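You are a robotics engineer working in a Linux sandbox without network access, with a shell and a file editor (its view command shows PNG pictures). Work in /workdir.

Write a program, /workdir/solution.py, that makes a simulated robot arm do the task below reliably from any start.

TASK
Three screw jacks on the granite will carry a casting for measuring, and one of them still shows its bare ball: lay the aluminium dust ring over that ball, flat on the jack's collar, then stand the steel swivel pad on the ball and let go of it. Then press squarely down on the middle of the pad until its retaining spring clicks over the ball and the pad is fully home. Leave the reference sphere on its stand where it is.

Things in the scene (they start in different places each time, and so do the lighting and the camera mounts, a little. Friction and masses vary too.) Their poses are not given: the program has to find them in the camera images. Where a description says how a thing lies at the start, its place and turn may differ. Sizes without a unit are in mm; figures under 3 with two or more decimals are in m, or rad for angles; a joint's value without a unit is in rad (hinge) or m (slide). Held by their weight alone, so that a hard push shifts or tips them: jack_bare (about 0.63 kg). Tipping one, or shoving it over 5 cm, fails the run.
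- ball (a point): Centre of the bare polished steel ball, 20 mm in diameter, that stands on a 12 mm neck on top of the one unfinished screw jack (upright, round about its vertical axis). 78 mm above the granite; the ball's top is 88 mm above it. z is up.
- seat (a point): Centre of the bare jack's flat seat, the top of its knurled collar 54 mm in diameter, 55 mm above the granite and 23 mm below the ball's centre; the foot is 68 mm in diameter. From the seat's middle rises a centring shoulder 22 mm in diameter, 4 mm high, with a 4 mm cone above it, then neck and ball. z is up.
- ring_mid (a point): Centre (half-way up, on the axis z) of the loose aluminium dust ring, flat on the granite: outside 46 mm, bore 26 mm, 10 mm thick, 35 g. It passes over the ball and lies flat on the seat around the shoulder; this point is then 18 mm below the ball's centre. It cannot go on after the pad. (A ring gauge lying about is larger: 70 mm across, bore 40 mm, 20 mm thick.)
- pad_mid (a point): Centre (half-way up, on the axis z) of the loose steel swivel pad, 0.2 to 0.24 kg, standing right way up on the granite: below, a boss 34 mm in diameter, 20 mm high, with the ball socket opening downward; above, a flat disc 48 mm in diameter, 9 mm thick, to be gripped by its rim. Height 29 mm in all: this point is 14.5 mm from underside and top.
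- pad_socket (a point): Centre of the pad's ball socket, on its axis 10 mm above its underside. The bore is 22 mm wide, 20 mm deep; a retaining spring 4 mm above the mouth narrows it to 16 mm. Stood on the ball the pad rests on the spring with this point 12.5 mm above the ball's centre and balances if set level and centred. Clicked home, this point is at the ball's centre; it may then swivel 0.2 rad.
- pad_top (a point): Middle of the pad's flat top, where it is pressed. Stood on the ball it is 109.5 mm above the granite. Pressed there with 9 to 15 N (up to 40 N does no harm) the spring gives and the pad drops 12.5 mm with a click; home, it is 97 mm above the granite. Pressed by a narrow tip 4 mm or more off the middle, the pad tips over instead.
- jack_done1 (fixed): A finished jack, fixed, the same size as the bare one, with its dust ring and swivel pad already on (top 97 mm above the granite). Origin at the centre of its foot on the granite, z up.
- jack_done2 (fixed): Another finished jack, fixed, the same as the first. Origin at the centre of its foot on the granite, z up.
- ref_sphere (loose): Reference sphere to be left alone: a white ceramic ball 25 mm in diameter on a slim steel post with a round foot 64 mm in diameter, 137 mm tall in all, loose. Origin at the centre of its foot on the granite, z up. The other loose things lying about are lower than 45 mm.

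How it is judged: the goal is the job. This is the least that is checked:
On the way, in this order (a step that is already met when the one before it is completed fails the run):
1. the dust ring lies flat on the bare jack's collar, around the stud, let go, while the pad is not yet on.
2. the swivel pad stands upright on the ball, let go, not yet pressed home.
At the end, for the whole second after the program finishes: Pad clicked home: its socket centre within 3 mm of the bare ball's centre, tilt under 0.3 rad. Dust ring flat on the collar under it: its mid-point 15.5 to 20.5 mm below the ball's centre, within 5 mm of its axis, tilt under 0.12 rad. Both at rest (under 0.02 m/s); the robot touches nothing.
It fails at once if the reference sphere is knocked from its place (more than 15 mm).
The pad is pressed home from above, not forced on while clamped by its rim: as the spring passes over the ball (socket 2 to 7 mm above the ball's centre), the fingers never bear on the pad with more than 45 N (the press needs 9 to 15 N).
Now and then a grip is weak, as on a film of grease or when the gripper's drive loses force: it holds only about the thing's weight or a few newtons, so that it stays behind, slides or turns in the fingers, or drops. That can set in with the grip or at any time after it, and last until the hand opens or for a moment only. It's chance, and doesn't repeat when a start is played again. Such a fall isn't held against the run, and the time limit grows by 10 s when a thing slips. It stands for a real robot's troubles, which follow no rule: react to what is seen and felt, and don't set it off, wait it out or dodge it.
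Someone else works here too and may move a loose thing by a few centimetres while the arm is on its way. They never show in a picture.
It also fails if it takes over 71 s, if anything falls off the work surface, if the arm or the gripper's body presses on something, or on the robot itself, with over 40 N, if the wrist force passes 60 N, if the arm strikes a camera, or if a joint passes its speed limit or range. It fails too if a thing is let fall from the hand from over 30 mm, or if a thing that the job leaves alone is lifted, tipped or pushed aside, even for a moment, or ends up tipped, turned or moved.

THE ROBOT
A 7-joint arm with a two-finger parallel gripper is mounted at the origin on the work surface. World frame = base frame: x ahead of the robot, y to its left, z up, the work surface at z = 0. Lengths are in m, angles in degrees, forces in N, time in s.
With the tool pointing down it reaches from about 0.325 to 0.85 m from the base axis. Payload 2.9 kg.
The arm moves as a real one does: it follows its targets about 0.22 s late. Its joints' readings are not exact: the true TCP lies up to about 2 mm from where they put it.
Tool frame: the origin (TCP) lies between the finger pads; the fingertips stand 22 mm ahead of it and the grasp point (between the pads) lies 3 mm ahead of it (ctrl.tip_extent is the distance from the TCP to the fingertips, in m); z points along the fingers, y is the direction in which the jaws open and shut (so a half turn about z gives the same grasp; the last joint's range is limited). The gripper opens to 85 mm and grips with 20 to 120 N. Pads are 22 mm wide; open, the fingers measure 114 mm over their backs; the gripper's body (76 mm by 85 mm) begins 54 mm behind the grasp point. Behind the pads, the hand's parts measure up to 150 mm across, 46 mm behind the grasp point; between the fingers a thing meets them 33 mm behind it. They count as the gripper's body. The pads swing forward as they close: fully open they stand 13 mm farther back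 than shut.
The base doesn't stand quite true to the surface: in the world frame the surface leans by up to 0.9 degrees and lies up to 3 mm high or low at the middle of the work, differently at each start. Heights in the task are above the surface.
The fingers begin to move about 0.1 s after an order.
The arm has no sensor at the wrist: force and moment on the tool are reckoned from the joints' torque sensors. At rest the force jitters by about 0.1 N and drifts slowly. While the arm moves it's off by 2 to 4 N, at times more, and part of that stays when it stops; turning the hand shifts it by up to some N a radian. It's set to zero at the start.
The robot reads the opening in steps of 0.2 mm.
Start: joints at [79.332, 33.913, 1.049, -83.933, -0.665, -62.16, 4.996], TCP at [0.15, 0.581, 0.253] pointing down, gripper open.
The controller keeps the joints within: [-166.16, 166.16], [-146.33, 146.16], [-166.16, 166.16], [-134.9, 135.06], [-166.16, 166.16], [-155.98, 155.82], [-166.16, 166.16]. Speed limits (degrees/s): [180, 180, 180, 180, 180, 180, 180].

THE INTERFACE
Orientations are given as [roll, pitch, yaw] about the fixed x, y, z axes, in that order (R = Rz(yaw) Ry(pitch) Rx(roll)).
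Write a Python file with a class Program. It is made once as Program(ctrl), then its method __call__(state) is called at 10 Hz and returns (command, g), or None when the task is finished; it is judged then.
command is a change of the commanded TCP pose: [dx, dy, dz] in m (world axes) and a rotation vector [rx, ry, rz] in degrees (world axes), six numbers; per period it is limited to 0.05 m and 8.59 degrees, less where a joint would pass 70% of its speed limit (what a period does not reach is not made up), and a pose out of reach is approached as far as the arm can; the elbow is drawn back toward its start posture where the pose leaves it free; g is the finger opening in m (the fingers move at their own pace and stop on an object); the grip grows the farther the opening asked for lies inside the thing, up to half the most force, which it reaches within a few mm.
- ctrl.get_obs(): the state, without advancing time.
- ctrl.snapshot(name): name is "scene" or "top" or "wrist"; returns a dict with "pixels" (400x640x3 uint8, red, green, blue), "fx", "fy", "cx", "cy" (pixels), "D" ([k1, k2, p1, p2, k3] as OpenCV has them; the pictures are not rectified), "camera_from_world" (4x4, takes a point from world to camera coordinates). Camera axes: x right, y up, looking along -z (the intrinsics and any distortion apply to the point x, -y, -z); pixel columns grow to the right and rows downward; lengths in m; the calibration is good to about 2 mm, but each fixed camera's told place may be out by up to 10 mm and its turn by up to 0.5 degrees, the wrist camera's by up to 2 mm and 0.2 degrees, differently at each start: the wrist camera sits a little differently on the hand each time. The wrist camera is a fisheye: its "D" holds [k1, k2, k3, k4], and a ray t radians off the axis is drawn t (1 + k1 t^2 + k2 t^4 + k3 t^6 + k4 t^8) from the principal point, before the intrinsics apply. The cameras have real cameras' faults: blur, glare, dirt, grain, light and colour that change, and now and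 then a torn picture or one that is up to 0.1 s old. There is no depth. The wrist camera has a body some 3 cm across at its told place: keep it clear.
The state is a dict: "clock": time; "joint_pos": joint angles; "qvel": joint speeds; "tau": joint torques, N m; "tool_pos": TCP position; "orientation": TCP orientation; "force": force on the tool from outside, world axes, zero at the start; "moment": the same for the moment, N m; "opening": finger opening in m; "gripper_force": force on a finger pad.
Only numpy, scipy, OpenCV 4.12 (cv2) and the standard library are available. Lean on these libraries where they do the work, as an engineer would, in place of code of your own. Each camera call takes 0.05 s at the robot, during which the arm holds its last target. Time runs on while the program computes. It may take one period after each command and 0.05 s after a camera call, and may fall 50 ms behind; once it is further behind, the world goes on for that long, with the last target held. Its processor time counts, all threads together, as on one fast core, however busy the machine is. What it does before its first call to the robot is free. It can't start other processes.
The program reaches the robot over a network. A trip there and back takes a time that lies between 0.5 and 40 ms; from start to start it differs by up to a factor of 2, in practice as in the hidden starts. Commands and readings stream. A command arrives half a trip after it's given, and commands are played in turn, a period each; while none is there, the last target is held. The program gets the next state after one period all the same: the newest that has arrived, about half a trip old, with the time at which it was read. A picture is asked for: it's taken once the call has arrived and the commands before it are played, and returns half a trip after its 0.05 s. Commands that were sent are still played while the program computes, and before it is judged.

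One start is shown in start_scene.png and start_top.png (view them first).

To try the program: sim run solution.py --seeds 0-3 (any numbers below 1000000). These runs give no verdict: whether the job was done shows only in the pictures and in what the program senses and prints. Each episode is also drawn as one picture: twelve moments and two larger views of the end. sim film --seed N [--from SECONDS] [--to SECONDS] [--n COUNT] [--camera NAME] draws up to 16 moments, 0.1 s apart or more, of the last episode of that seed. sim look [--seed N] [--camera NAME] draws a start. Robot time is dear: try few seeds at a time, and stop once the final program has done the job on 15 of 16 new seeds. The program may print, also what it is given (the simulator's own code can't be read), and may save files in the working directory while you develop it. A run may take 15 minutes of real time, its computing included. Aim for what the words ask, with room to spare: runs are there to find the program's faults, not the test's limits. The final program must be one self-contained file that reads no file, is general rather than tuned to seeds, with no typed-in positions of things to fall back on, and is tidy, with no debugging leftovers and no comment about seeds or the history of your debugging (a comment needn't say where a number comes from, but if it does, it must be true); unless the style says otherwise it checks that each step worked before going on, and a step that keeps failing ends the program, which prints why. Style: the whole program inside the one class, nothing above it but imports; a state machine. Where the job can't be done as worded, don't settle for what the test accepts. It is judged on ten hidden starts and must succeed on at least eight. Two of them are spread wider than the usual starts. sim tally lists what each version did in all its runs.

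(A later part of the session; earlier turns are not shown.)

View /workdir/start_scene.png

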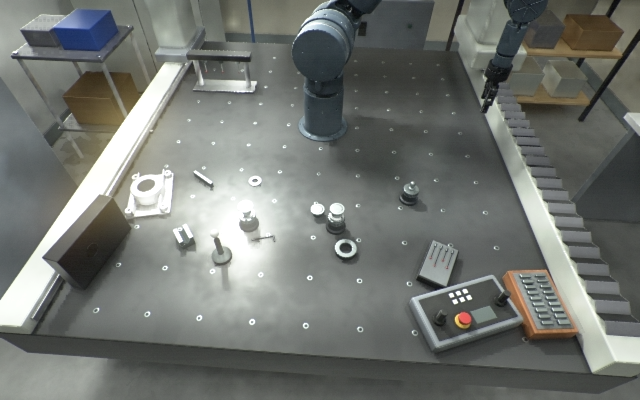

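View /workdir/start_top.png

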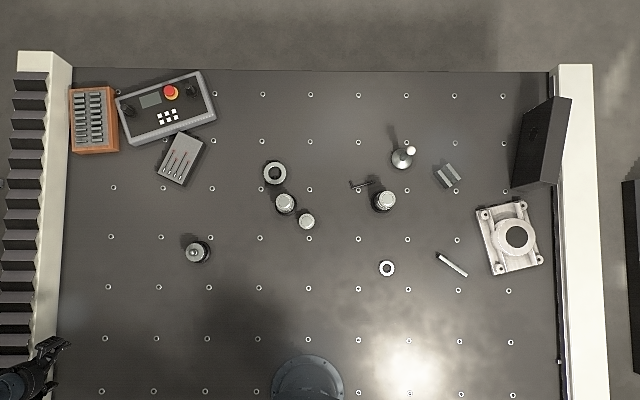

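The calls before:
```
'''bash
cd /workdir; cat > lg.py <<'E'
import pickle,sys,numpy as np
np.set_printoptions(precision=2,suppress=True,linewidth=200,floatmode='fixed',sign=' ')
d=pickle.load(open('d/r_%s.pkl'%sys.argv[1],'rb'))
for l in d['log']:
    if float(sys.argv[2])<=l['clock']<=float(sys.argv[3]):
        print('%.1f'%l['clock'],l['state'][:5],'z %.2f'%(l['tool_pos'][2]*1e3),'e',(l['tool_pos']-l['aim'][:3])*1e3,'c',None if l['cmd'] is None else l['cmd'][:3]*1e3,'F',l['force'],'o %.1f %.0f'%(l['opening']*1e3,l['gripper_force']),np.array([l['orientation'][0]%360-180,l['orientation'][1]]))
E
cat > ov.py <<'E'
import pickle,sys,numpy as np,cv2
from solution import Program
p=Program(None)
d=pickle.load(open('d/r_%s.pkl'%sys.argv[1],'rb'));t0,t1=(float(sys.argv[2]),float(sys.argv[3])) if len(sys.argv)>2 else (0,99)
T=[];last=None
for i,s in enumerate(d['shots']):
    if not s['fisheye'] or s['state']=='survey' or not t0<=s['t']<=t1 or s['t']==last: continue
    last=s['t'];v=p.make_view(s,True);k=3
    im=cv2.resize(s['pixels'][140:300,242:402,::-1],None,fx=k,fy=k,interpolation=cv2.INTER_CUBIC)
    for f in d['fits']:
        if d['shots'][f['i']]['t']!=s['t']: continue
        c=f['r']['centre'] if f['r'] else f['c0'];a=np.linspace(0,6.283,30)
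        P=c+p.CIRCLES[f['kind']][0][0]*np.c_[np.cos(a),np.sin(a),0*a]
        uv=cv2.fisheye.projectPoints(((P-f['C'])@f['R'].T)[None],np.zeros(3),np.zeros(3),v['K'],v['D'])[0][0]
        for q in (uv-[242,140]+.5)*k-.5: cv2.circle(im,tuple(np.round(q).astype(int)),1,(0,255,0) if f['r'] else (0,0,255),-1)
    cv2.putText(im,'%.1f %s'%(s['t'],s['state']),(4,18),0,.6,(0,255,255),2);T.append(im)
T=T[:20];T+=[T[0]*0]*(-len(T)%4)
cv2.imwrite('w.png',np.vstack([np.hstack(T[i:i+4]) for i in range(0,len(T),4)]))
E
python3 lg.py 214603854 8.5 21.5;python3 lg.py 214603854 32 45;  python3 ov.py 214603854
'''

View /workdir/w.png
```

```text
8.6 pick z 74.15 e [-1.08  1.03 19.28] c [ 0.14 -0.12  0.16] F [-3.19 -0.47 -0.05] o 64.0 0 [-0.14  0.31]
8.7 pick z 65.23 e [-1.39  0.92 10.36] c [ 0.78 -0.53 -0.45] F [-3.72 -0.47  0.34] o 64.0 0 [-0.13  0.28]
8.8 pick z 60.96 e [-1.15  1.02  6.09] c [ 0.30 -0.36 -1.26] F [-2.68  2.05 -0.12] o 64.0 0 [-0.13  0.18]
8.9 pick z 59.86 e [-0.31  1.30  5.00] c [-0.22 -0.40 -1.31] F [-4.63  0.87  2.04] o 64.0 0 [-0.12  0.02]
9.0 pick z 59.07 e [ 0.19  1.50  4.20] c [-0.38 -0.47 -0.74] F [-4.70  0.69  0.05] o 64.0 0 [-0.11 -0.06]
9.1 pick z 57.61 e [ 0.17  1.49  2.74] c [ 0.01 -0.42 -0.13] F [-2.82 -0.02  0.61] o 64.0 0 [-0.11 -0.05]
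9.2 pick z 56.06 e [-0.03  1.44  1.19] c [ 0.21 -0.39  0.15] F [-3.21 -1.02  1.40] o 64.0 0 [-0.11 -0.00]
9.3 pick z 55.11 e [ 0.15  0.20  0.24] c [-0.17  0.31  0.11] F [-3.96  1.33 -0.70] o 64.0 0 [-0.12  0.03]
9.4 pick z 54.73 e [ 0.35 -1.02 -0.14] c [-0.34  0.85  0.04] F [-3.93  1.44  0.61] o 64.0 0 [-0.12  0.06]
9.5 pick z 54.68 e [ 0.51 -1.64 -0.19] c [-0.25  0.57  0.01] F [-2.96  0.66 -0.00] o 64.0 0 [-0.12  0.07]
9.6 pick z 54.28 e [-0.44 -1.85 -0.59] c [ 0.72  0.43  0.24] F [-3.35  1.40  0.60] o 64.0 0 [-0.12  0.16]
9.7 pick z 54.38 e [-0.32 -1.96 -0.49] c [ 0.15  0.52  0.10] F [-2.75  1.50  1.26] o 64.0 0 [-0.13  0.15]
9.8 pick z 54.27 e [-0.45 -1.86 -0.60] c [ 0.11  0.51  0.14] F [-3.81  1.60  1.66] o 64.0 0 [-0.12  0.16]
9.9 pick z 54.36 e [-0.34 -1.95 -0.50] c [ 0.09  0.56  0.09] F [-4.13  1.03  1.02] o 64.0 0 [-0.13  0.15]
10.0 pick z 54.29 e [-0.42 -1.87 -0.57] c [ 0.25  0.49  0.15] F [-4.61  0.84  0.04] o 64.0 0 [-0.13  0.16]
10.1 pick z 54.28 e [-0.40 -2.00 28.73] c [ 0.03  0.14 -5.00] F [-3.99  0.68  0.65] o 64.0 0 [-0.13  0.15]
10.3 pick z 53.95 e [ 0.82 -0.11 28.39] c [-0.67 -0.08 -5.00] F [-3.14  0.35 -0.06] o 64.0 0 [-0.12  0.05]
10.4 pick z 53.55 e [  1.20   1.04  27.99] c [-0.49 -0.77 -5.00] F [-3.23 -0.22  0.89] o 64.0 0 [-0.12  0.03]
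10.5 pick z 50.23 e [-0.69  1.03 24.67] c [ 1.07 -0.33 -5.00] F [-2.35  1.82  2.16] o 64.0 0 [-0.14  0.35]
10.6 pick z 45.69 e [-2.37  0.64 20.14] c [ 1.20 -0.01 -5.00] F [-2.87 -0.21  0.07] o 64.0 0 [-0.17  0.65]
10.7 pick z 40.95 e [-0.31  1.16 15.40] c [-0.62 -0.47 -3.15] F [-3.79  0.32 -0.28] o 64.0 0 [-0.17  0.32]
10.8 pick z 35.98 e [  0.35   1.25  16.42] c [-0.17 -0.08 -1.20] F [-2.62  0.29  1.79] o 64.0 0 [-0.20  0.23]
10.9 pick z 31.43 e [  0.86   1.47  11.87] c [-0.58 -0.65 -1.20] F [-2.05  0.72  0.46] o 64.0 0 [-0.19  0.14]
11.0 pick z 28.54 e [ 1.43  1.70  8.98] c [-0.51 -0.58 -1.20] F [-2.68  1.23  0.31] o 64.0 0 [-0.18  0.03]
11.1 pick z 27.19 e [ 2.21  2.00  7.63] c [-0.74 -0.57 -1.20] F [-3.43  1.23 -0.14] o 64.0 0 [-0.17 -0.11]
11.2 pick z 26.42 e [ 3.01  2.30  6.86] c [-0.97 -0.66 -1.20] F [-3.08  0.18  0.93] o 64.0 0 [-0.16 -0.26]
11.3 pick z 24.87 e [ 1.57  1.75  5.31] c [-0.03 -0.33 -1.20] F [-3.24 -1.39 -0.51] o 64.0 0 [-0.16 -0.17]
11.4 pick z 23.02 e [-0.36  0.99  3.46] c [ 0.99 -0.07 -0.52] F [-1.55  0.85  1.03] o 64.0 0 [-0.18 -0.01]
11.5 pick z 21.55 e [-1.14  0.19  2.00] c [ 0.54  0.17  0.13] F [-1.78 -0.14  0.69] o 64.0 0 [-0.18  0.07]
11.6 pick z 20.40 e [-1.14 -1.37  0.85] c [ 0.13  0.95  0.08] F [-2.46  1.12  0.40] o 64.0 0 [-0.19  0.13]
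11.7 pick z 19.36 e [-1.53 -2.30 -0.20] c [ 0.47  0.85  0.20] F [-3.44 -0.20 -0.74] o 64.0 0 [-0.20  0.24]
11.8 close z 18.87 e [-1.73 -2.59 -0.69] c [ 0.60  0.63  0.23] F [-3.59  0.30 -1.00] o 64.0 0 [-0.20  0.28]
12.0 close z 18.48 e [-2.18 -2.50 -1.08] c [ 0.90  0.95  0.39] F [-2.39 -0.94 -0.29] o 64.0 0 [-0.15  0.32]
12.1 close z 18.98 e [-0.67 -2.80 -0.58] c [-0.20  0.80 -0.02] F [-2.82  0.06 -0.09] o 52.1 0 [-0.18  0.19]
12.2 close z 20.37 e [ 2.00 -1.59  0.81] c [-1.62  0.04 -0.62] F [-5.56  1.11  0.79] o 43.2 61 [-0.16 -0.08]
12.3 close z 20.33 e [ 3.02 -1.19 -2.90] c [-1.03  0.19  3.50] F [-4.33 -0.32  0.34] o 43.2 61 [-0.15 -0.16]
12.5 close z 20.24 e [  3.03  -1.14 -10.32] c [-0.15  0.10  7.31] F [-4.09  0.28  1.30] o 43.2 61 [-0.15 -0.16]
12.6 close z 20.39 e [  2.41  -0.49 -17.50] c [-0.14  0.02  7.32] F [-4.07  1.61  1.31] o 43.2 61 [-0.16 -0.08]
12.7 close z 20.23 e [ -1.17   0.56 -21.32] c [ 0.30 -0.11  4.04] F [-3.04  1.72  1.02] o 43.2 61 [-0.13  0.43]
12.8 close z 23.69 e [ -3.04   0.87 -17.86] c [ 1.74 -0.62  1.95] F [-4.37  0.21 -2.56] o 43.2 61 [-0.14  0.70]
12.9 close z 32.84 e [-0.86  1.69 -8.72] c [-0.32 -0.70 -0.42] F [-4.18  0.31 -0.94] o 43.2 61 [-0.17  0.33]
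13.0 close z 40.29 e [ 1.19  1.63 -1.27] c [-1.45 -0.37 -1.41] F [-2.52 -0.22  0.16] o 43.2 61 [-0.19 -0.02]
13.1 carry z 43.29 e [ 1.71  2.09 -4.16] c [-0.11 -0.12  5.66] F [-3.75  0.79 -0.72] o 43.2 61 [-0.17 -0.14]
13.2 carry z 43.04 e [  0.59   1.58 -16.17] c [ 0.05 -0.16 11.69] F [-2.69  1.21 -0.88] o 43.2 61 [-0.18 -0.03]
13.3 carry z 42.95 e [ -1.07   0.96 -33.91] c [ 0.22 -0.08 17.63] F [-2.17  0.45 -0.64] o 43.2 61 [-0.19  0.14]
13.4 carry z 48.33 e [ -2.37   0.50 -52.05] c [ 0.34 -0.03 23.28] F [-2.57  2.48 -2.28] o 43.2 61 [-0.20  0.34]
13.5 carry z 59.55 e [ -3.16   0.12 -58.48] c [  0.40   0.01  17.12] F [-2.80  1.34 -1.80] o 43.2 61 [-0.21  0.42]
13.6 carry z 76.31 e [ -4.80  -1.27 -53.48] c [  0.60   0.20  11.04] F [-3.01  0.11 -1.72] o 43.2 61 [-0.22  0.55]
13.7 carry z 95.44 e [ -5.36  -1.92 -40.23] c [ 0.64  0.26  5.28] F [-3.44  0.19 -0.38] o 43.2 61 [-0.24  0.52]
13.8 carry z 112.89 e [ -7.22   4.31 -22.79] c [ 4.20 -5.41 -0.41] F [-5.03  0.69 -0.98] o 43.2 61 [-0.22  0.20]
13.9 carry z 124.93 e [-12.60  16.41 -10.75] c [  7.78 -11.09  -0.13] F [-3.20 -0.06 -0.64] o 43.2 61 [-0.19 -0.07]
14.0 carry z 130.41 e [-22.69  33.12  -5.27] c [ 11.60 -16.70   0.26] F [-3.68  1.46 -0.17] o 43.2 61 [-0.15 -0.10]
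14.1 carry z 132.41 e [-34.32  48.33  -3.27] c [ 15.40 -21.74   0.35] F [-4.09  2.11 -0.84] o 43.2 61 [-0.15 -0.02]
14.2 carry z 137.02 e [-40.38  58.92   1.35] c [ 14.94 -21.37  -0.30] F [-3.91  0.97 -0.15] o 43.2 61 [-0.12 -0.33]
14.3 carry z 139.31 e [-39.34  60.61   3.63] c [ 10.71 -15.83  -0.56] F [-4.99  0.48 -0.38] o 43.2 61 [-0.15 -0.52]
14.4 carry z 138.87 e [-34.18  52.00   3.19] c [  6.98 -10.28  -0.38] F [-5.17  1.29 -1.14] o 43.2 61 [-0.18 -0.39]
14.5 carry z 138.04 e [-25.31  37.71   2.37] c [ 3.39 -4.91 -0.21] F [-2.95  1.83 -0.39] o 43.2 61 [-0.23 -0.26]
14.6 carry z 137.18 e [-15.05  21.54   1.50] c [-0.18  0.34 -0.10] F [-3.98  0.62  1.55] o 43.2 61 [-0.25 -0.14]
14.7 carry z 135.85 e [-7.92 10.85  0.17] c [ 0.43 -0.21  0.18] F [-2.87  0.08 -0.46] o 43.2 61 [-0.27 -0.01]
14.8 carry z 133.82 e [-4.78  6.35 -1.85] c [ 1.17 -1.54  0.96] F [-3.22  2.42 -0.62] o 43.2 61 [-0.21  0.18]
14.9 carry z 132.94 e [-3.55  5.28 -2.74] c [ 0.93 -1.60  0.85] F [-5.49  2.17  0.07] o 43.2 61 [-0.17  0.29]
15.0 carry z 133.29 e [-6.21  3.41 -0.28] c [ 3.91  0.84 -2.02] F [-4.82  0.62 -1.10] o 43.2 61 [-0.16  0.29]
15.3 carry z 134.46 e [-11.64  -2.36   5.11] c [ 7.75  2.04 -4.08] F [-4.04  0.95 -2.33] o 43.2 61 [-0.20  0.26]
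15.4 carry z 134.19 e [-21.80  -5.43  11.18] c [11.52  3.06 -6.19] F [-3.42  0.71 -0.30] o 43.2 61 [-0.21  0.23]
15.5 carry z 132.56 e [-25.17  -6.61  13.77] c [ 7.40  1.98 -4.06] F [-4.54  0.90 -0.89] o 43.2 61 [-0.23  0.18]
15.6 carry z 128.53 e [-21.51  -5.71  11.85] c [ 3.35  0.90 -1.85] F [-4.16 -0.96 -0.18] o 43.2 61 [-0.23  0.16]
15.7 carry z 122.33 e [-13.52  -3.40   5.66] c [-0.33 -0.12  0.44] F [-4.03  1.74 -0.51] o 43.2 61 [-0.18  0.25]
15.8 carry z 117.05 e [-7.78 -1.82  0.37] c [ 0.42  0.15  1.70] F [-4.81  0.08 -0.82] o 43.2 61 [-0.14  0.39]
15.9 carry z 115.09 e [-4.51 -1.13 -1.59] c [ 1.07  0.39  0.48] F [-5.08  0.82 -0.03] o 43.2 61 [-0.14  0.40]
16.0 carry z 116.42 e [-2.54 -0.88 -0.26] c [ 0.51  0.32 -0.78] F [-6.47 -0.78  0.68] o 43.2 61 [-0.19  0.27]
16.1 carry z 117.27 e [-1.30 -0.51  0.59] c [ 0.01  0.09 -0.47] F [-4.08 -1.23 -0.48] o 43.2 61 [-0.21  0.21]
16.2 carry z 117.98 e [-0.26 -0.01  1.30] c [-0.21 -0.26 -0.28] F [-4.55 -0.09  0.39] o 43.2 61 [-0.21  0.13]
16.3 carry z 118.26 e [ 0.51  0.29  1.58] c [-0.53 -0.29 -0.33] F [-4.27  0.71 -0.67] o 43.2 61 [-0.22  0.06]
16.4 lay_r z 118.25 e [ 0.60  0.60  1.57] c [-0.16 -0.38 -0.36] F [-4.42  0.06 -0.33] o 43.2 61 [-0.22  0.05]
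16.7 lay_r z 118.20 e [ 0.73  0.20  1.52] c [-0.44  0.03 -0.54] F [-5.16  0.85  0.29] o 43.2 61 [-0.22  0.05]
16.8 lay_r z 118.18 e [ 0.78  0.15  1.51] c [-0.29  0.01 -0.31] F [-5.40  0.59  0.23] o 43.2 61 [-0.22  0.05]
16.9 lay_r z 118.15 e [ 0.83 -0.05  1.47] c [-0.25  0.11 -0.26] F [-5.05  0.77 -0.12] o 43.2 61 [-0.21  0.05]
17.0 lay_r z 118.13 e [ 0.89 -0.09  1.45] c [-0.29  0.05 -0.32] F [-5.35  0.56  0.06] o 43.2 61 [-0.20  0.04]
17.1 lay_r z 117.75 e [ 0.19 -0.19  1.07] c [ 0.16  0.11 -0.16] F [-4.61  1.05 -0.02] o 43.2 61 [-0.19  0.12]
17.2 lay_r z 116.39 e [-1.77 -0.29 -0.29] c [ 1.21  0.18  0.44] F [-3.97  1.89 -0.34] o 43.2 61 [-0.16  0.33]
17.3 lay_r z 116.03 e [-1.16 -0.01 -0.65] c [ 0.19 -0.15  0.26] F [-2.81  0.51 -0.80] o 43.2 61 [-0.16  0.18]
17.4 lay_r z 115.52 e [-1.03  0.06 -1.15] c [ 0.08 -0.10  0.31] F [-2.82  0.62 -0.42] o 43.2 61 [-0.16  0.19]
17.5 lay_r z 114.21 e [-1.49  0.09 -2.47] c [ 0.57 -0.03  0.89] F [-2.90 -0.06 -0.50] o 43.2 61 [-0.12  0.29]
17.6 lay_r z 114.24 e [-1.29 -0.02 -2.44] c [ 0.41  0.10  0.56] F [-3.21  0.82 -0.20] o 43.2 61 [-0.12  0.28]
17.7 lay_r z 114.13 e [-1.23 -0.12 -2.54] c [ 0.32  0.11  0.51] F [-3.42  1.28 -0.79] o 43.2 61 [-0.12  0.29]
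17.8 lay_r z 114.14 e [-1.09 -0.09 -2.54] c [ 0.28  0.01  0.56] F [-3.47  1.69  0.03] o 43.2 61 [-0.11  0.27]
17.9 lay_r z 114.05 e [-1.03 -0.01 -2.63] c [ 0.32 -0.05  0.63] F [-3.25  1.63  0.18] o 43.2 61 [-0.11  0.28]
18.0 lay_r z 114.84 e [ 0.53  0.31 -1.84] c [-0.85 -0.32  0.20] F [-4.67  0.85 -0.43] o 43.2 61 [-0.11  0.12]
18.1 lay_r z 115.90 e [  2.33   0.49  36.56] c [-0.29 -0.02 -3.00] F [-2.70 -0.86  0.04] o 43.2 61 [-0.14 -0.07]
18.2 lay_r z 115.95 e [  1.32   0.17  36.61] c [-0.43 -0.01 -3.00] F [-4.41 -1.88  0.30] o 43.2 61 [-0.12  0.12]
18.3 lay_r z 115.95 e [  1.21   0.02  36.61] c [-0.31  0.06 -3.00] F [-3.64 -1.90  0.08] o 43.2 61 [-0.12  0.15]
18.4 lay_r z 115.96 e [  1.21   0.06  36.61] c [-0.36 -0.06 -3.00] F [-4.08 -1.37  0.26] o 43.2 61 [-0.12  0.14]
18.5 lay_r z 115.96 e [  1.22   0.04  36.62] c [-0.38 -0.03 -3.00] F [-4.15 -1.27  0.28] o 43.2 61 [-0.12  0.14]
18.6 lay_r z 115.88 e [ 2.89 -0.01 36.54] c [-1.21  0.04 -3.00] F [-3.43 -0.03  0.05] o 43.2 61 [-0.21 -0.14]
18.7 lay_r z 113.49 e [  3.04   0.29  34.15] c [-0.85 -0.29 -3.00] F [-2.51 -1.39 -0.58] o 43.2 61 [-0.21 -0.33]
18.8 lay_r z 107.73 e [  0.61   0.23  28.39] c [ 0.56 -0.10 -3.00] F [-3.71  0.41 -0.16] o 43.2 61 [-0.14 -0.06]
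18.9 lay_r z 102.65 e [-1.09  0.25 23.31] c [ 1.12 -0.08 -3.00] F [-2.86 -0.27  1.27] o 43.2 61 [-0.08  0.12]
19.0 lay_r z 98.87 e [-1.76  0.34 19.53] c [ 0.53 -0.20 -3.00] F [-3.76 -0.63  0.01] o 43.2 61 [-0.04  0.21]
19.1 lay_r z 95.72 e [-1.58  0.51 16.37] c [ 0.19 -0.28 -3.00] F [-3.69  0.29  0.42] o 43.2 61 [-0.01  0.22]
19.2 lay_r z 92.32 e [-1.45  0.24 12.98] c [ 0.34  0.02 -3.00] F [-2.96  0.19  0.21] o 43.2 61 [-0.06  0.27]
19.3 lay_r z 89.13 e [-1.13  0.07  9.79] c [ 0.32  0.09 -2.44] F [-2.61  1.31  0.00] o 43.2 61 [-0.08  0.28]
19.4 lay_r z 86.15 e [-0.72  0.20 14.81] c [-0.01 -0.02 -0.50] F [-3.26 -0.04 -0.64] o 43.2 61 [-0.09  0.26]
19.5 lay_r z 83.40 e [-0.34  0.11 12.06] c [ 0.12 -0.12 -0.50] F [-3.36 -0.40  0.32] o 43.2 61 [-0.10  0.24]
19.6 lay_r z 81.31 e [-0.21 -0.15  9.97] c [ 0.07  0.21 -0.50] F [-3.84  0.35  0.31] o 43.2 61 [-0.13  0.24]
19.7 lay_r z 80.59 e [ 0.19 -1.20  9.25] c [-0.30  0.75 -0.50] F [-5.33  0.20 -0.12] o 43.2 61 [-0.21  0.21]
19.8 lay_r z 80.13 e [ 0.47 -0.86  8.78] c [-0.34  0.19 -0.50] F [-4.72 -0.32 -0.47] o 43.2 61 [-0.21  0.16]
19.9 lay_r z 79.76 e [ 0.76 -1.07  8.42] c [-0.30  0.27 -0.50] F [-4.13 -0.82 -0.20] o 43.2 61 [-0.22  0.12]
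20.0 lay_r z 79.42 e [ 1.04 -0.78  8.08] c [-0.36  0.20 -0.50] F [-4.15 -0.44 -0.62] o 43.2 61 [-0.21  0.07]
20.1 lay_r z 79.19 e [ 1.37 -0.85  7.84] c [-0.48  0.31 -0.50] F [-4.24 -0.25 -0.84] o 43.2 61 [-0.21  0.02]
20.2 lay_r z 78.46 e [ 0.61 -0.82  7.12] c [-0.01  0.28 -0.50] F [-5.04 -0.54 -0.41] o 43.2 61 [-0.20  0.07]
20.3 lay_r z 77.48 e [-0.39 -0.95  6.14] c [ 0.71  0.33 -0.50] F [-3.61  0.07 -1.93] o 43.2 61 [-0.19  0.17]
20.4 lay_r z 77.03 e [-0.58 -0.92  5.69] c [ 0.27  0.29 -0.50] F [-3.01  0.80 -1.88] o 43.2 61 [-0.18  0.17]
20.5 lay_r z 76.53 e [-0.68 -0.93  5.19] c [ 0.13  0.29 -0.50] F [-2.98  0.20 -0.38] o 43.2 61 [-0.18  0.19]
20.6 lay_r z 75.64 e [-1.06 -0.98  4.29] c [ 0.40  0.33 -0.50] F [-2.73 -1.33  0.27] o 43.2 61 [-0.17  0.27]
20.7 lay_r z 74.82 e [-1.29 -0.97  3.48] c [ 0.49  0.31 -0.50] F [-3.55 -1.46  2.08] o 43.2 61 [-0.16  0.31]
20.8 lay_r z 74.15 e [-1.52 -0.30  2.81] c [ 0.48 -0.09 -0.50] F [-3.20 -1.38  0.49] o 43.2 61 [-0.15  0.35]
20.9 lay_r z 73.51 e [-1.73  0.70  2.17] c [ 0.51 -0.73 -0.50] F [-4.71  0.70  2.96] o 43.2 61 [-0.16  0.38]
21.0 lay_r z 73.46 e [-1.66  0.67  0.00] c [ 0.43 -0.22  0.61] F [-5.18  1.24  8.04] o 43.2 62 [-0.22  0.41]
21.1 lay_r z 73.41 e [-1.64  0.65 -0.05] c [ 0.44 -0.10  0.08] F [-6.56  1.82 13.53] o 43.2 62 [-0.22  0.42]
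21.2 lay_r z 71.50 e [-2.58 -0.02 -1.96] c [ 0.93  0.32  0.81] F [-2.81 -0.83 -0.86] o 55.0 0 [-0.23  0.58]
21.3 lay_r z 72.65 e [ 0.16  1.00 -0.81] c [-0.95 -0.73 -0.13] F [-4.08  0.39  1.60] o 64.0 0 [-0.22  0.29]
21.4 pick z 73.24 e [ 2.34  3.44 -7.20] c [-0.37 -0.44  6.90] F [-3.60  0.45  0.58] o 64.0 0 [-0.09  0.06]
32.0 carry z 136.60 e [-22.05  18.45  12.29] c [ 6.32 -4.55 -3.88] F [-5.32  3.96 -1.50] o 45.8 62 [-0.41  0.66]
32.1 carry z 132.88 e [-18.65  14.65  10.66] c [ 2.86 -2.06 -1.73] F [-5.85  3.13 -2.23] o 45.8 62 [-0.43  0.59]
32.2 carry z 127.12 e [-11.67   7.98   4.91] c [-0.27  0.23  0.49] F [-5.53  2.28 -0.75] o 45.8 62 [-0.51  0.63]
32.3 carry z 122.22 e [-6.69  3.09  0.01] c [ 0.40  0.48  1.74] F [-6.45  3.96 -2.02] o 45.8 62 [-0.60  0.70]
32.4 carry z 120.37 e [-3.85  0.88 -1.85] c [ 0.91 -0.17  0.52] F [-6.66  4.32 -1.18] o 45.8 62 [-0.60  0.70]
32.5 carry z 121.34 e [-2.14  0.74 -0.88] c [ 0.43 -0.55 -0.53] F [-7.44  3.49 -0.95] o 45.8 62 [-0.53  0.61]
32.6 carry z 121.25 e [-1.52  1.06 -0.97] c [ 0.24 -0.46  0.15] F [-7.93  2.58 -1.74] o 45.8 62 [-0.54  0.62]
32.7 carry z 121.47 e [-0.80  0.90 -0.75] c [ 0.08 -0.17  0.31] F [-7.63  2.85 -0.12] o 45.8 62 [-0.53  0.58]
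32.8 carry z 121.23 e [-0.37  0.27 -0.99] c [ 0.08  0.13  0.33] F [-7.05  3.96 -2.83] o 45.8 62 [-0.54  0.57]
32.9 carry z 121.17 e [ 0.08 -0.22 -1.05] c [-0.25  0.36  0.21] F [-5.94  2.95 -2.05] o 45.8 62 [-0.54  0.55]
33.0 stand z 120.96 e [ 0.50 -0.39 -1.26] c [-0.44  0.21  0.31] F [-7.08  2.59 -1.26] o 45.8 62 [-0.54  0.55]
33.3 stand z 124.43 e [ 2.33  0.15  2.22] c [-1.13 -0.29 -1.29] F [-6.10  2.63 -1.54] o 45.8 62 [-0.34  0.31]
33.4 stand z 125.67 e [ 2.85  0.31  3.45] c [-0.86 -0.27 -1.22] F [-5.59  1.34 -3.11] o 45.8 62 [-0.27  0.23]
33.5 stand z 125.59 e [ 1.48  0.17  3.37] c [ 0.08  0.04 -0.57] F [-6.89  3.74 -2.32] o 45.8 62 [-0.35  0.30]
33.6 stand z 123.82 e [-1.57 -0.29  1.60] c [ 1.59  0.44  0.28] F [-7.05  3.15 -2.82] o 45.8 62 [-0.58  0.54]
33.7 stand z 122.61 e [-3.17 -0.68  0.40] c [ 1.21  0.37  0.25] F [-5.28  2.82 -2.57] o 45.8 62 [-0.71  0.67]
33.8 stand z 122.35 e [-1.51 -0.34  0.13] c [-0.30 -0.03 -0.10] F [-5.74  3.14 -1.99] o 45.8 62 [-0.53  0.49]
33.9 stand z 122.19 e [-1.12 -0.11 -0.02] c [ 0.05 -0.13 -0.05] F [-6.42  3.26 -2.64] o 45.8 62 [-0.52  0.47]
34.0 stand z 122.04 e [-0.85  0.09 -0.17] c [ 0.38 -0.12  0.10] F [-5.32  2.15 -2.38] o 45.8 62 [-0.51  0.47]
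34.1 stand z 121.94 e [-0.60  0.10 -0.27] c [ 0.25 -0.01  0.11] F [-5.88  2.55 -2.15] o 45.8 62 [-0.51  0.46]
34.2 stand z 121.85 e [ 0.58  0.25 -0.36] c [-0.79 -0.17  0.10] F [-6.12  3.35 -1.80] o 45.8 62 [-0.39  0.35]
34.3 stand z 121.71 e [ 0.77  0.16 -0.51] c [-0.38 -0.04  0.14] F [-6.40  2.54 -1.46] o 45.8 62 [-0.39  0.35]
34.4 stand z 121.65 e [ 0.99  0.12 -0.57] c [-0.23 -0.02  0.14] F [-7.03  2.71 -1.37] o 45.8 62 [-0.38  0.35]
34.5 stand z 121.56 e [ 1.13  0.09 -0.66] c [-0.34 -0.03  0.17] F [-6.90  2.29 -1.24] o 45.8 62 [-0.38  0.35]
34.6 stand z 121.51 e [ 1.31  0.13 -0.71] c [-0.46 -0.09  0.17] F [-7.03  2.59 -0.61] o 45.8 62 [-0.38  0.34]
34.7 stand z 122.16 e [ 1.63  0.23 -0.06] c [-0.55 -0.17 -0.17] F [-7.31  2.19 -2.17] o 45.8 62 [-0.33  0.31]
34.8 stand z 123.44 e [ 1.49  0.08  1.22] c [-0.38  0.05 -0.65] F [-4.75  2.10 -2.23] o 45.8 62 [-0.31  0.25]
34.9 stand z 123.16 e [-0.02 -0.09  0.95] c [ 0.57  0.16 -0.12] F [-4.72  2.93 -2.69] o 45.8 62 [-0.40  0.35]
35.0 stand z 122.81 e [-0.74 -0.22  0.59] c [ 0.60  0.16  0.07] F [-5.78  2.42 -0.74] o 45.8 62 [-0.44  0.38]
35.1 stand z 122.40 e [-0.42 -0.05  0.18] c [-0.02 -0.10  0.07] F [-5.94  3.54 -1.23] o 45.8 62 [-0.39  0.35]
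35.2 stand z 122.43 e [-0.12  0.06  0.21] c [-0.22 -0.11 -0.11] F [-5.99  3.75 -0.68] o 45.8 62 [-0.38  0.33]
35.3 stand z 122.26 e [ 0.01  0.13  0.04] c [-0.04 -0.08  0.00] F [-6.15  3.46 -1.02] o 45.8 62 [-0.37  0.33]
35.4 stand z 122.26 e [ 0.22  0.10  0.05] c [-0.15 -0.00  0.01] F [-6.90  2.77 -1.50] o 45.8 62 [-0.37  0.32]
35.5 stand z 122.16 e [  0.34   0.05  11.47] c [-0.01  0.01 -1.20] F [-6.95  2.91 -1.37] o 45.8 62 [-0.37  0.33]
35.6 stand z 122.14 e [  0.50   0.03  11.45] c [-0.36 -0.01 -1.20] F [-7.04  2.67 -1.54] o 45.8 62 [-0.36  0.32]
35.7 stand z 122.07 e [  0.62   0.04  11.38] c [-0.29 -0.04 -1.20] F [-6.79  3.06 -1.36] o 45.8 62 [-0.36  0.32]
35.8 stand z 122.05 e [  0.75   0.04  11.36] c [-0.26 -0.02 -1.20] F [-7.35  3.18 -0.91] o 45.8 62 [-0.36  0.31]
35.9 stand z 121.80 e [ 0.35 -0.08 11.11] c [-0.01  0.11 -1.20] F [-6.45  2.30 -0.77] o 45.8 62 [-0.41  0.33]
36.0 stand z 120.70 e [-1.17 -0.29 10.01] c [ 0.99  0.25 -1.20] F [-7.02  3.03 -1.32] o 45.8 62 [-0.53  0.46]
36.1 stand z 120.39 e [-1.71 -0.39  9.70] c [ 0.65  0.23 -1.20] F [-6.15  3.22 -1.40] o 45.8 62 [-0.58  0.50]
36.2 stand z 120.20 e [-0.53 -0.12  9.51] c [-0.27 -0.13 -1.20] F [-6.40  4.26 -1.48] o 45.8 62 [-0.45  0.36]
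36.3 stand z 118.54 e [ 0.01  0.07  7.85] c [-0.36 -0.16 -1.20] F [-6.88  3.63 -0.95] o 45.8 62 [-0.43  0.34]
36.4 stand z 114.94 e [-0.68  0.21  4.25] c [ 0.65 -0.13 -1.20] F [-5.31  2.36 -1.57] o 45.8 62 [-0.54  0.50]
36.5 stand z 112.74 e [-0.51  0.15  7.05] c [ 0.03  0.02 -0.40] F [-5.26  2.15 -3.90] o 45.8 62 [-0.55  0.53]
36.6 stand z 111.52 e [-0.11  0.02  5.83] c [-0.10  0.07 -0.40] F [-4.42  2.17 -2.46] o 45.8 62 [-0.54  0.51]
36.7 stand z 110.57 e [ 0.24 -0.04  4.88] c [-0.31  0.04 -0.40] F [-5.47  2.12 -1.16] o 45.8 62 [-0.52  0.48]
36.8 stand z 110.14 e [ 0.72  0.03  4.45] c [-0.40 -0.08 -0.40] F [-5.41  2.19 -2.36] o 45.8 62 [-0.47  0.44]
36.9 stand z 109.53 e [ 0.29 -0.00  3.83] c [ 0.06  0.01 -0.40] F [-6.26  1.32 -0.99] o 45.8 62 [-0.49  0.44]
37.0 stand z 108.72 e [-0.45  0.02  3.03] c [ 0.64 -0.01 -0.40] F [-5.62  1.80 -0.70] o 45.8 62 [-0.52  0.49]
37.1 stand z 108.46 e [-0.45  0.00  2.77] c [ 0.19  0.01 -0.40] F [-5.64  2.22 -0.51] o 45.8 62 [-0.50  0.46]
37.2 stand z 108.36 e [-0.24  0.01  2.67] c [-0.12 -0.01 -0.40] F [-4.98  2.43 -1.72] o 45.8 62 [-0.48  0.44]
37.3 stand z 108.11 e [ 0.05 -0.06  2.42] c [-0.20  0.06 -0.40] F [-4.27  2.40 -1.22] o 45.8 62 [-0.47  0.42]
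37.4 stand z 106.81 e [-0.13  0.08  1.12] c [ 0.21 -0.11 -0.07] F [-4.73  4.19 -1.44] o 45.8 62 [-0.50  0.48]
37.5 stand z 106.59 e [ 0.05  0.14  0.90] c [-0.06 -0.11 -0.12] F [-5.33  4.18  0.52] o 45.8 62 [-0.49  0.46]
37.6 stand z 106.58 e [ 0.16  0.10  0.88] c [-0.18 -0.01 -0.24] F [-6.49  3.89  0.32] o 45.8 62 [-0.48  0.44]
37.7 stand z 106.51 e [ 0.31  0.03  0.82] c [-0.22  0.04 -0.19] F [-6.67  3.98 -0.05] o 45.8 62 [-0.47  0.43]
37.8 stand z 106.36 e [ 0.30 -0.04  0.67] c [-0.11  0.05 -0.10] F [-6.01  4.39  2.46] o 45.8 62 [-0.45  0.40]
37.9 stand z 105.57 e [-0.21 -0.34 -0.12] c [ 0.40  0.31  0.25] F [-5.24  4.76  0.04] o 57.6 0 [-0.49  0.43]
38.0 stand z 105.66 e [-0.25 -0.51 -0.03] c [ 0.16  0.27 -0.01] F [-5.09  4.25  0.16] o 64.0 0 [-0.49  0.41]
38.1 check z 105.41 e [-0.48 -0.10 -5.33] c [ 0.12 -0.16  5.07] F [-4.89  3.70 -0.09] o 64.0 0 [-0.49  0.44]
38.2 check z 105.52 e [ -0.59   0.37 -15.31] c [ 0.25 -0.26 10.10] F [-4.81  3.85  0.09] o 64.0 0 [-0.48  0.43]
38.3 check z 105.35 e [ -0.91   0.94 -25.57] c [ 0.29 -0.28 10.23] F [-3.55  2.85 -0.44] o 64.0 0 [-0.47  0.45]
38.4 check z 105.38 e [ -1.50   1.68 -30.58] c [ 0.25 -0.26  5.69] F [-3.56  0.89 -1.10] o 64.0 0 [-0.49  0.54]
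38.5 check z 109.79 e [ -6.34   0.30 -26.17] c [ 0.86  0.05  1.00] F [-6.75  2.89 -1.73] o 64.0 0 [-1.03  1.10]
38.6 check z 122.91 e [ -2.73  -0.28 -13.06] c [ 0.95  0.45  0.70] F [-5.52  3.06 -0.33] o 64.0 0 [-0.74  0.69]
38.7 check z 133.40 e [ 0.85 -0.06 -2.56] c [-1.55 -0.11 -1.47] F [-6.62  3.22  0.87] o 64.0 0 [-0.37  0.26]
38.8 press z 137.00 e [ 1.36  0.31  3.03] c [-0.69 -0.44 -2.79] F [-5.39  3.42  0.44] o 64.0 0 [-0.29  0.20]
39.0 press z 136.85 e [ 0.89  0.61  2.89] c [ 0.01 -0.30  0.24] F [-4.70  2.95 -0.09] o 64.0 0 [-0.33  0.29]
39.1 press z 136.99 e [ 0.98  0.57  3.03] c [-0.25 -0.14 -0.27] F [-5.09  2.87  0.02] o 52.1 0 [-0.32  0.28]
39.2 press z 136.91 e [ 0.92  0.60  2.94] c [-0.35 -0.20 -0.81] F [-5.69  3.93  0.35] o 37.0 0 [-0.33  0.29]
39.3 press z 136.95 e [ 0.95  0.57  2.99] c [-0.34 -0.23 -0.84] F [-5.92  3.61 -0.07] o 22.0 0 [-0.33  0.28]
39.4 press z 136.93 e [ 0.97  0.49  2.96] c [-0.29 -0.19 -0.62] F [-5.25  3.98  0.11] o 6.9 0 [-0.32  0.29]
39.5 press z 136.72 e [ 0.56 -0.73  2.75] c [-0.10  0.81 -0.51] F [-6.03  3.84  0.18] o 0.0 0 [-0.37  0.31]
39.6 press z 135.38 e [-1.38 -1.39  1.41] c [ 1.16  0.63  0.05] F [-4.54  4.63  0.50] o 0.0 0 [-0.58  0.44]
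39.7 press z 134.87 e [-0.94 -1.23  0.91] c [ 0.22  0.20 -0.06] F [-5.35  4.15  0.23] o 0.0 0 [-0.47  0.34]
39.8 press z 134.83 e [-0.62 -1.13  0.86] c [-0.07  0.23 -0.27] F [-6.06  3.79 -0.20] o 0.0 0 [-0.43  0.30]
39.9 press z 134.84 e [-0.62 -1.16  0.88] c [ 0.21  0.40 -0.25] F [-6.88  3.49  0.00] o 0.0 0 [-0.43  0.30]
40.0 press z 133.66 e [-0.88 -0.32 -0.31] c [ 0.45 -0.07  0.41] F [-5.91  2.92  0.67] o 0.0 0 [-0.43  0.40]
40.1 press z 131.41 e [-1.54 -0.09 -2.56] c [ 0.64 -0.12  1.24] F [-5.72  2.24  0.78] o 0.0 0 [-0.57  0.52]
40.2 press z 130.12 e [-1.94 -0.22 -3.84] c [ 0.61  0.21  1.19] F [-5.45  2.82  1.52] o 0.0 0 [-0.65  0.60]
40.3 press z 129.75 e [-2.02  0.34 -4.22] c [ 0.52 -0.40  0.90] F [-7.15  3.09  0.16] o 0.0 0 [-0.64  0.64]
40.4 press z 131.00 e [ 0.12  0.92 -2.97] c [-0.81 -0.53  0.23] F [-6.64  3.73  0.49] o 0.0 0 [-0.45  0.48]
40.5 press z 132.29 e [ 2.30  1.23 -1.68] c [-1.35 -0.41 -0.00] F [-5.53  2.81  0.49] o 0.0 0 [-0.32  0.29]
40.6 press z 132.55 e [ 2.76  1.23 -1.42] c [-0.70 -0.30  0.33] F [-5.68  2.94  0.14] o 0.0 0 [-0.30  0.25]
40.7 press z 132.46 e [ 2.70  1.29 -1.50] c [-0.47 -0.38  0.47] F [-5.44  3.40  0.43] o 0.0 0 [-0.30  0.26]
40.8 press z 132.54 e [ 1.97  1.06 -1.42] c [-0.31 -0.28  0.31] F [-6.21  3.84 -1.05] o 0.0 0 [-0.40  0.34]
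40.9 press z 132.48 e [ 1.44  0.97 -1.49] c [-0.31 -0.28  0.31] F [-4.65  4.16 -0.68] o 0.0 0 [-0.46  0.41]
41.0 press z 133.00 e [ 1.28  0.92 -0.97] c [-0.38 -0.29  0.07] F [-3.84  3.76 -1.00] o 0.0 0 [-0.46  0.40]
41.1 press z 134.72 e [  0.46   0.80  15.25] c [-0.11 -0.05 -1.00] F [-4.57  3.81 -0.25] o 0.0 0 [-0.47  0.38]
41.2 press z 135.99 e [-0.45  0.65 16.52] c [ 0.74 -0.29 -1.00] F [-4.42  2.05 -0.28] o 0.0 0 [-0.48  0.37]
41.3 press z 136.39 e [-1.08 -0.24 16.93] c [ 0.52  0.49 -1.00] F [-5.53  4.53  1.17] o 0.0 0 [-0.51  0.39]
41.4 press z 135.91 e [-1.54 -1.19 16.44] c [ 0.43  0.71 -1.00] F [-6.06  3.49  0.27] o 0.0 0 [-0.55  0.44]
41.5 press z 136.17 e [-1.32 -1.53 16.70] c [ 0.27  0.46 -1.00] F [-7.43  3.49  1.61] o 0.0 0 [-0.54  0.42]
41.6 press z 135.97 e [-1.46 -1.43 16.50] c [ 0.45  0.29 -1.00] F [-6.70  4.68  0.95] o 0.0 0 [-0.55  0.44]
41.7 press z 136.02 e [-1.52 -1.08 16.55] c [ 0.48  0.22 -1.00] F [-7.11  3.72  1.08] o 0.0 0 [-0.49  0.48]
41.8 press z 135.86 e [-1.56 -1.05 16.40] c [ 0.45  0.34 -1.00] F [-6.46  3.27  1.85] o 0.0 0 [-0.50  0.49]
41.9 press z 133.53 e [-2.35 -1.16 14.07] c [ 0.82  0.41 -1.00] F [-6.13  2.52  0.02] o 0.0 0 [-0.62  0.63]
42.0 press z 129.86 e [-2.55 -1.02 10.39] c [ 0.73  0.28 -1.00] F [-5.27  3.32  1.28] o 0.0 0 [-0.68  0.74]
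42.1 press z 127.70 e [-2.09 -0.83  8.23] c [ 0.39  0.20 -1.00] F [-7.42  3.54  6.09] o 0.0 3 [-0.68  0.76]
42.2 press z 127.54 e [ 0.09 -0.78  8.08] c [-0.81  0.26 -1.00] F [-8.37  1.69  8.08] o 0.0 3 [-0.54  0.61]
42.3 press z 127.05 e [ 1.25 -0.50  7.58] c [-0.80  0.14 -1.00] F [-9.48  2.42  9.31] o 0.0 4 [-0.44  0.52]
42.4 press z 126.38 e [ 1.91 -0.34  6.91] c [-0.54  0.09 -1.00] F [-8.08  3.10 10.38] o 0.0 4 [-0.36  0.46]
42.5 press z 126.10 e [ 2.94 -0.08  6.63] c [-0.91 -0.10 -1.00] F [-7.99  3.51  8.20] o 0.0 4 [-0.23  0.34]
42.6 press z 125.90 e [ 3.93  0.17  6.43] c [-1.26 -0.21 -1.00] F [-7.87  3.40  6.97] o 0.0 4 [-0.10  0.23]
42.7 press z 125.62 e [ 4.76  0.42  6.15] c [-1.38 -0.29 -1.00] F [-7.77  3.19  6.37] o 0.0 3 [ 0.01  0.14]
42.8 press z 125.36 e [ 5.49  0.63  5.89] c [-1.47 -0.26 -1.00] F [-8.03  1.40  5.90] o -0.0 3 [ 0.11  0.05]
42.9 press z 124.34 e [ 4.49  0.62  4.88] c [-0.78 -0.20 -1.00] F [-9.19  2.61  6.60] o -0.0 4 [ 0.09  0.09]
43.0 press z 122.76 e [ 2.72 -0.46  3.30] c [-0.15  0.72 -0.85] F [-5.31  3.46  4.55] o -0.0 2 [-0.06  0.16]
43.1 press z 121.45 e [ 1.04 -1.37  9.98] c [ 0.09  0.15 -0.40] F [-5.97  2.45  3.01] o -0.0 1 [-0.19  0.22]
43.2 press z 119.39 e [-1.71 -0.28  7.92] c [ 1.35 -0.05 -0.40] F [-5.44  4.14  1.15] o 0.0 0 [-0.40  0.38]
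43.3 press z 117.05 e [-3.74  1.70  5.58] c [ 1.46 -1.22 -0.40] F [-5.76  3.46  0.15] o 0.0 0 [-0.55  0.57]
43.4 press z 116.13 e [-4.21  2.25  4.66] c [ 0.99 -0.76 -0.40] F [-5.81  1.95  3.50] o 0.0 2 [-0.63  0.63]
43.5 press z 115.60 e [-4.33  1.72 -3.87] c [ 0.95 -0.15  4.37] F [-7.74  4.95 10.75] o 0.0 6 [-0.76  0.61]
43.6 press z 115.41 e [ -4.30   1.69 -11.81] c [ 0.26 -0.05  7.79] F [-9.19  6.21 18.67] o 0.0 10 [-0.80  0.61]
43.7 press z 115.40 e [ -4.30   1.69 -23.44] c [ 0.39 -0.16 11.68] F [-9.22  6.03 17.97] o 0.0 9 [-0.81  0.61]
43.8 press z 115.72 e [ -3.56   1.58 -30.87] c [ 0.36 -0.18  8.17] F [-10.11   3.85  11.11] o 0.0 6 [-0.78  0.58]
43.9 press z 116.34 e [ -4.67   0.89 -34.13] c [ 0.56 -0.08  5.08] F [-5.84  1.20 -0.24] o 0.0 0 [-1.05  0.81]
44.0 withd z 125.81 e [ -4.71   0.21 -27.99] c [ 0.54  0.01  4.30] F [-7.19  3.34  0.86] o 0.0 0 [-1.23  0.85]
44.1 withd z 139.99 e [ -0.43   0.42 -20.48] c [-0.12 -0.04  6.66] F [-5.50  3.05  0.16] o 0.0 0 [-0.80  0.35]
44.2 withd z 149.88 e [  1.68  -0.01 -17.25] c [-0.35  0.01  6.17] F [-5.16  3.01 -1.14] o 0.0 0 [-0.50  0.11]
44.3 withd z 155.87 e [  1.70  -0.98 -14.60] c [-0.98  0.71  1.62] F [-5.30  3.38 -2.12] o 0.0 0 [-0.47  0.13]
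44.4 withd z 161.55 e [ 1.61 -1.69 -8.91] c [-0.38  0.70 -0.80] F [-6.24  3.77 -0.60] o 0.0 0 [-0.49  0.19]
44.5 withd z 166.83 e [ 1.82 -1.88 -3.64] c [-0.42  0.48 -0.25] F [-4.02  3.12  1.12] o 0.0 0 [-0.46  0.15]
44.6 withd z 169.53 e [ 1.54 -1.52 -0.94] c [-0.36  0.27  0.14] F [-4.74  1.01 -2.94] o 0.0 0 [-0.44  0.14]
```

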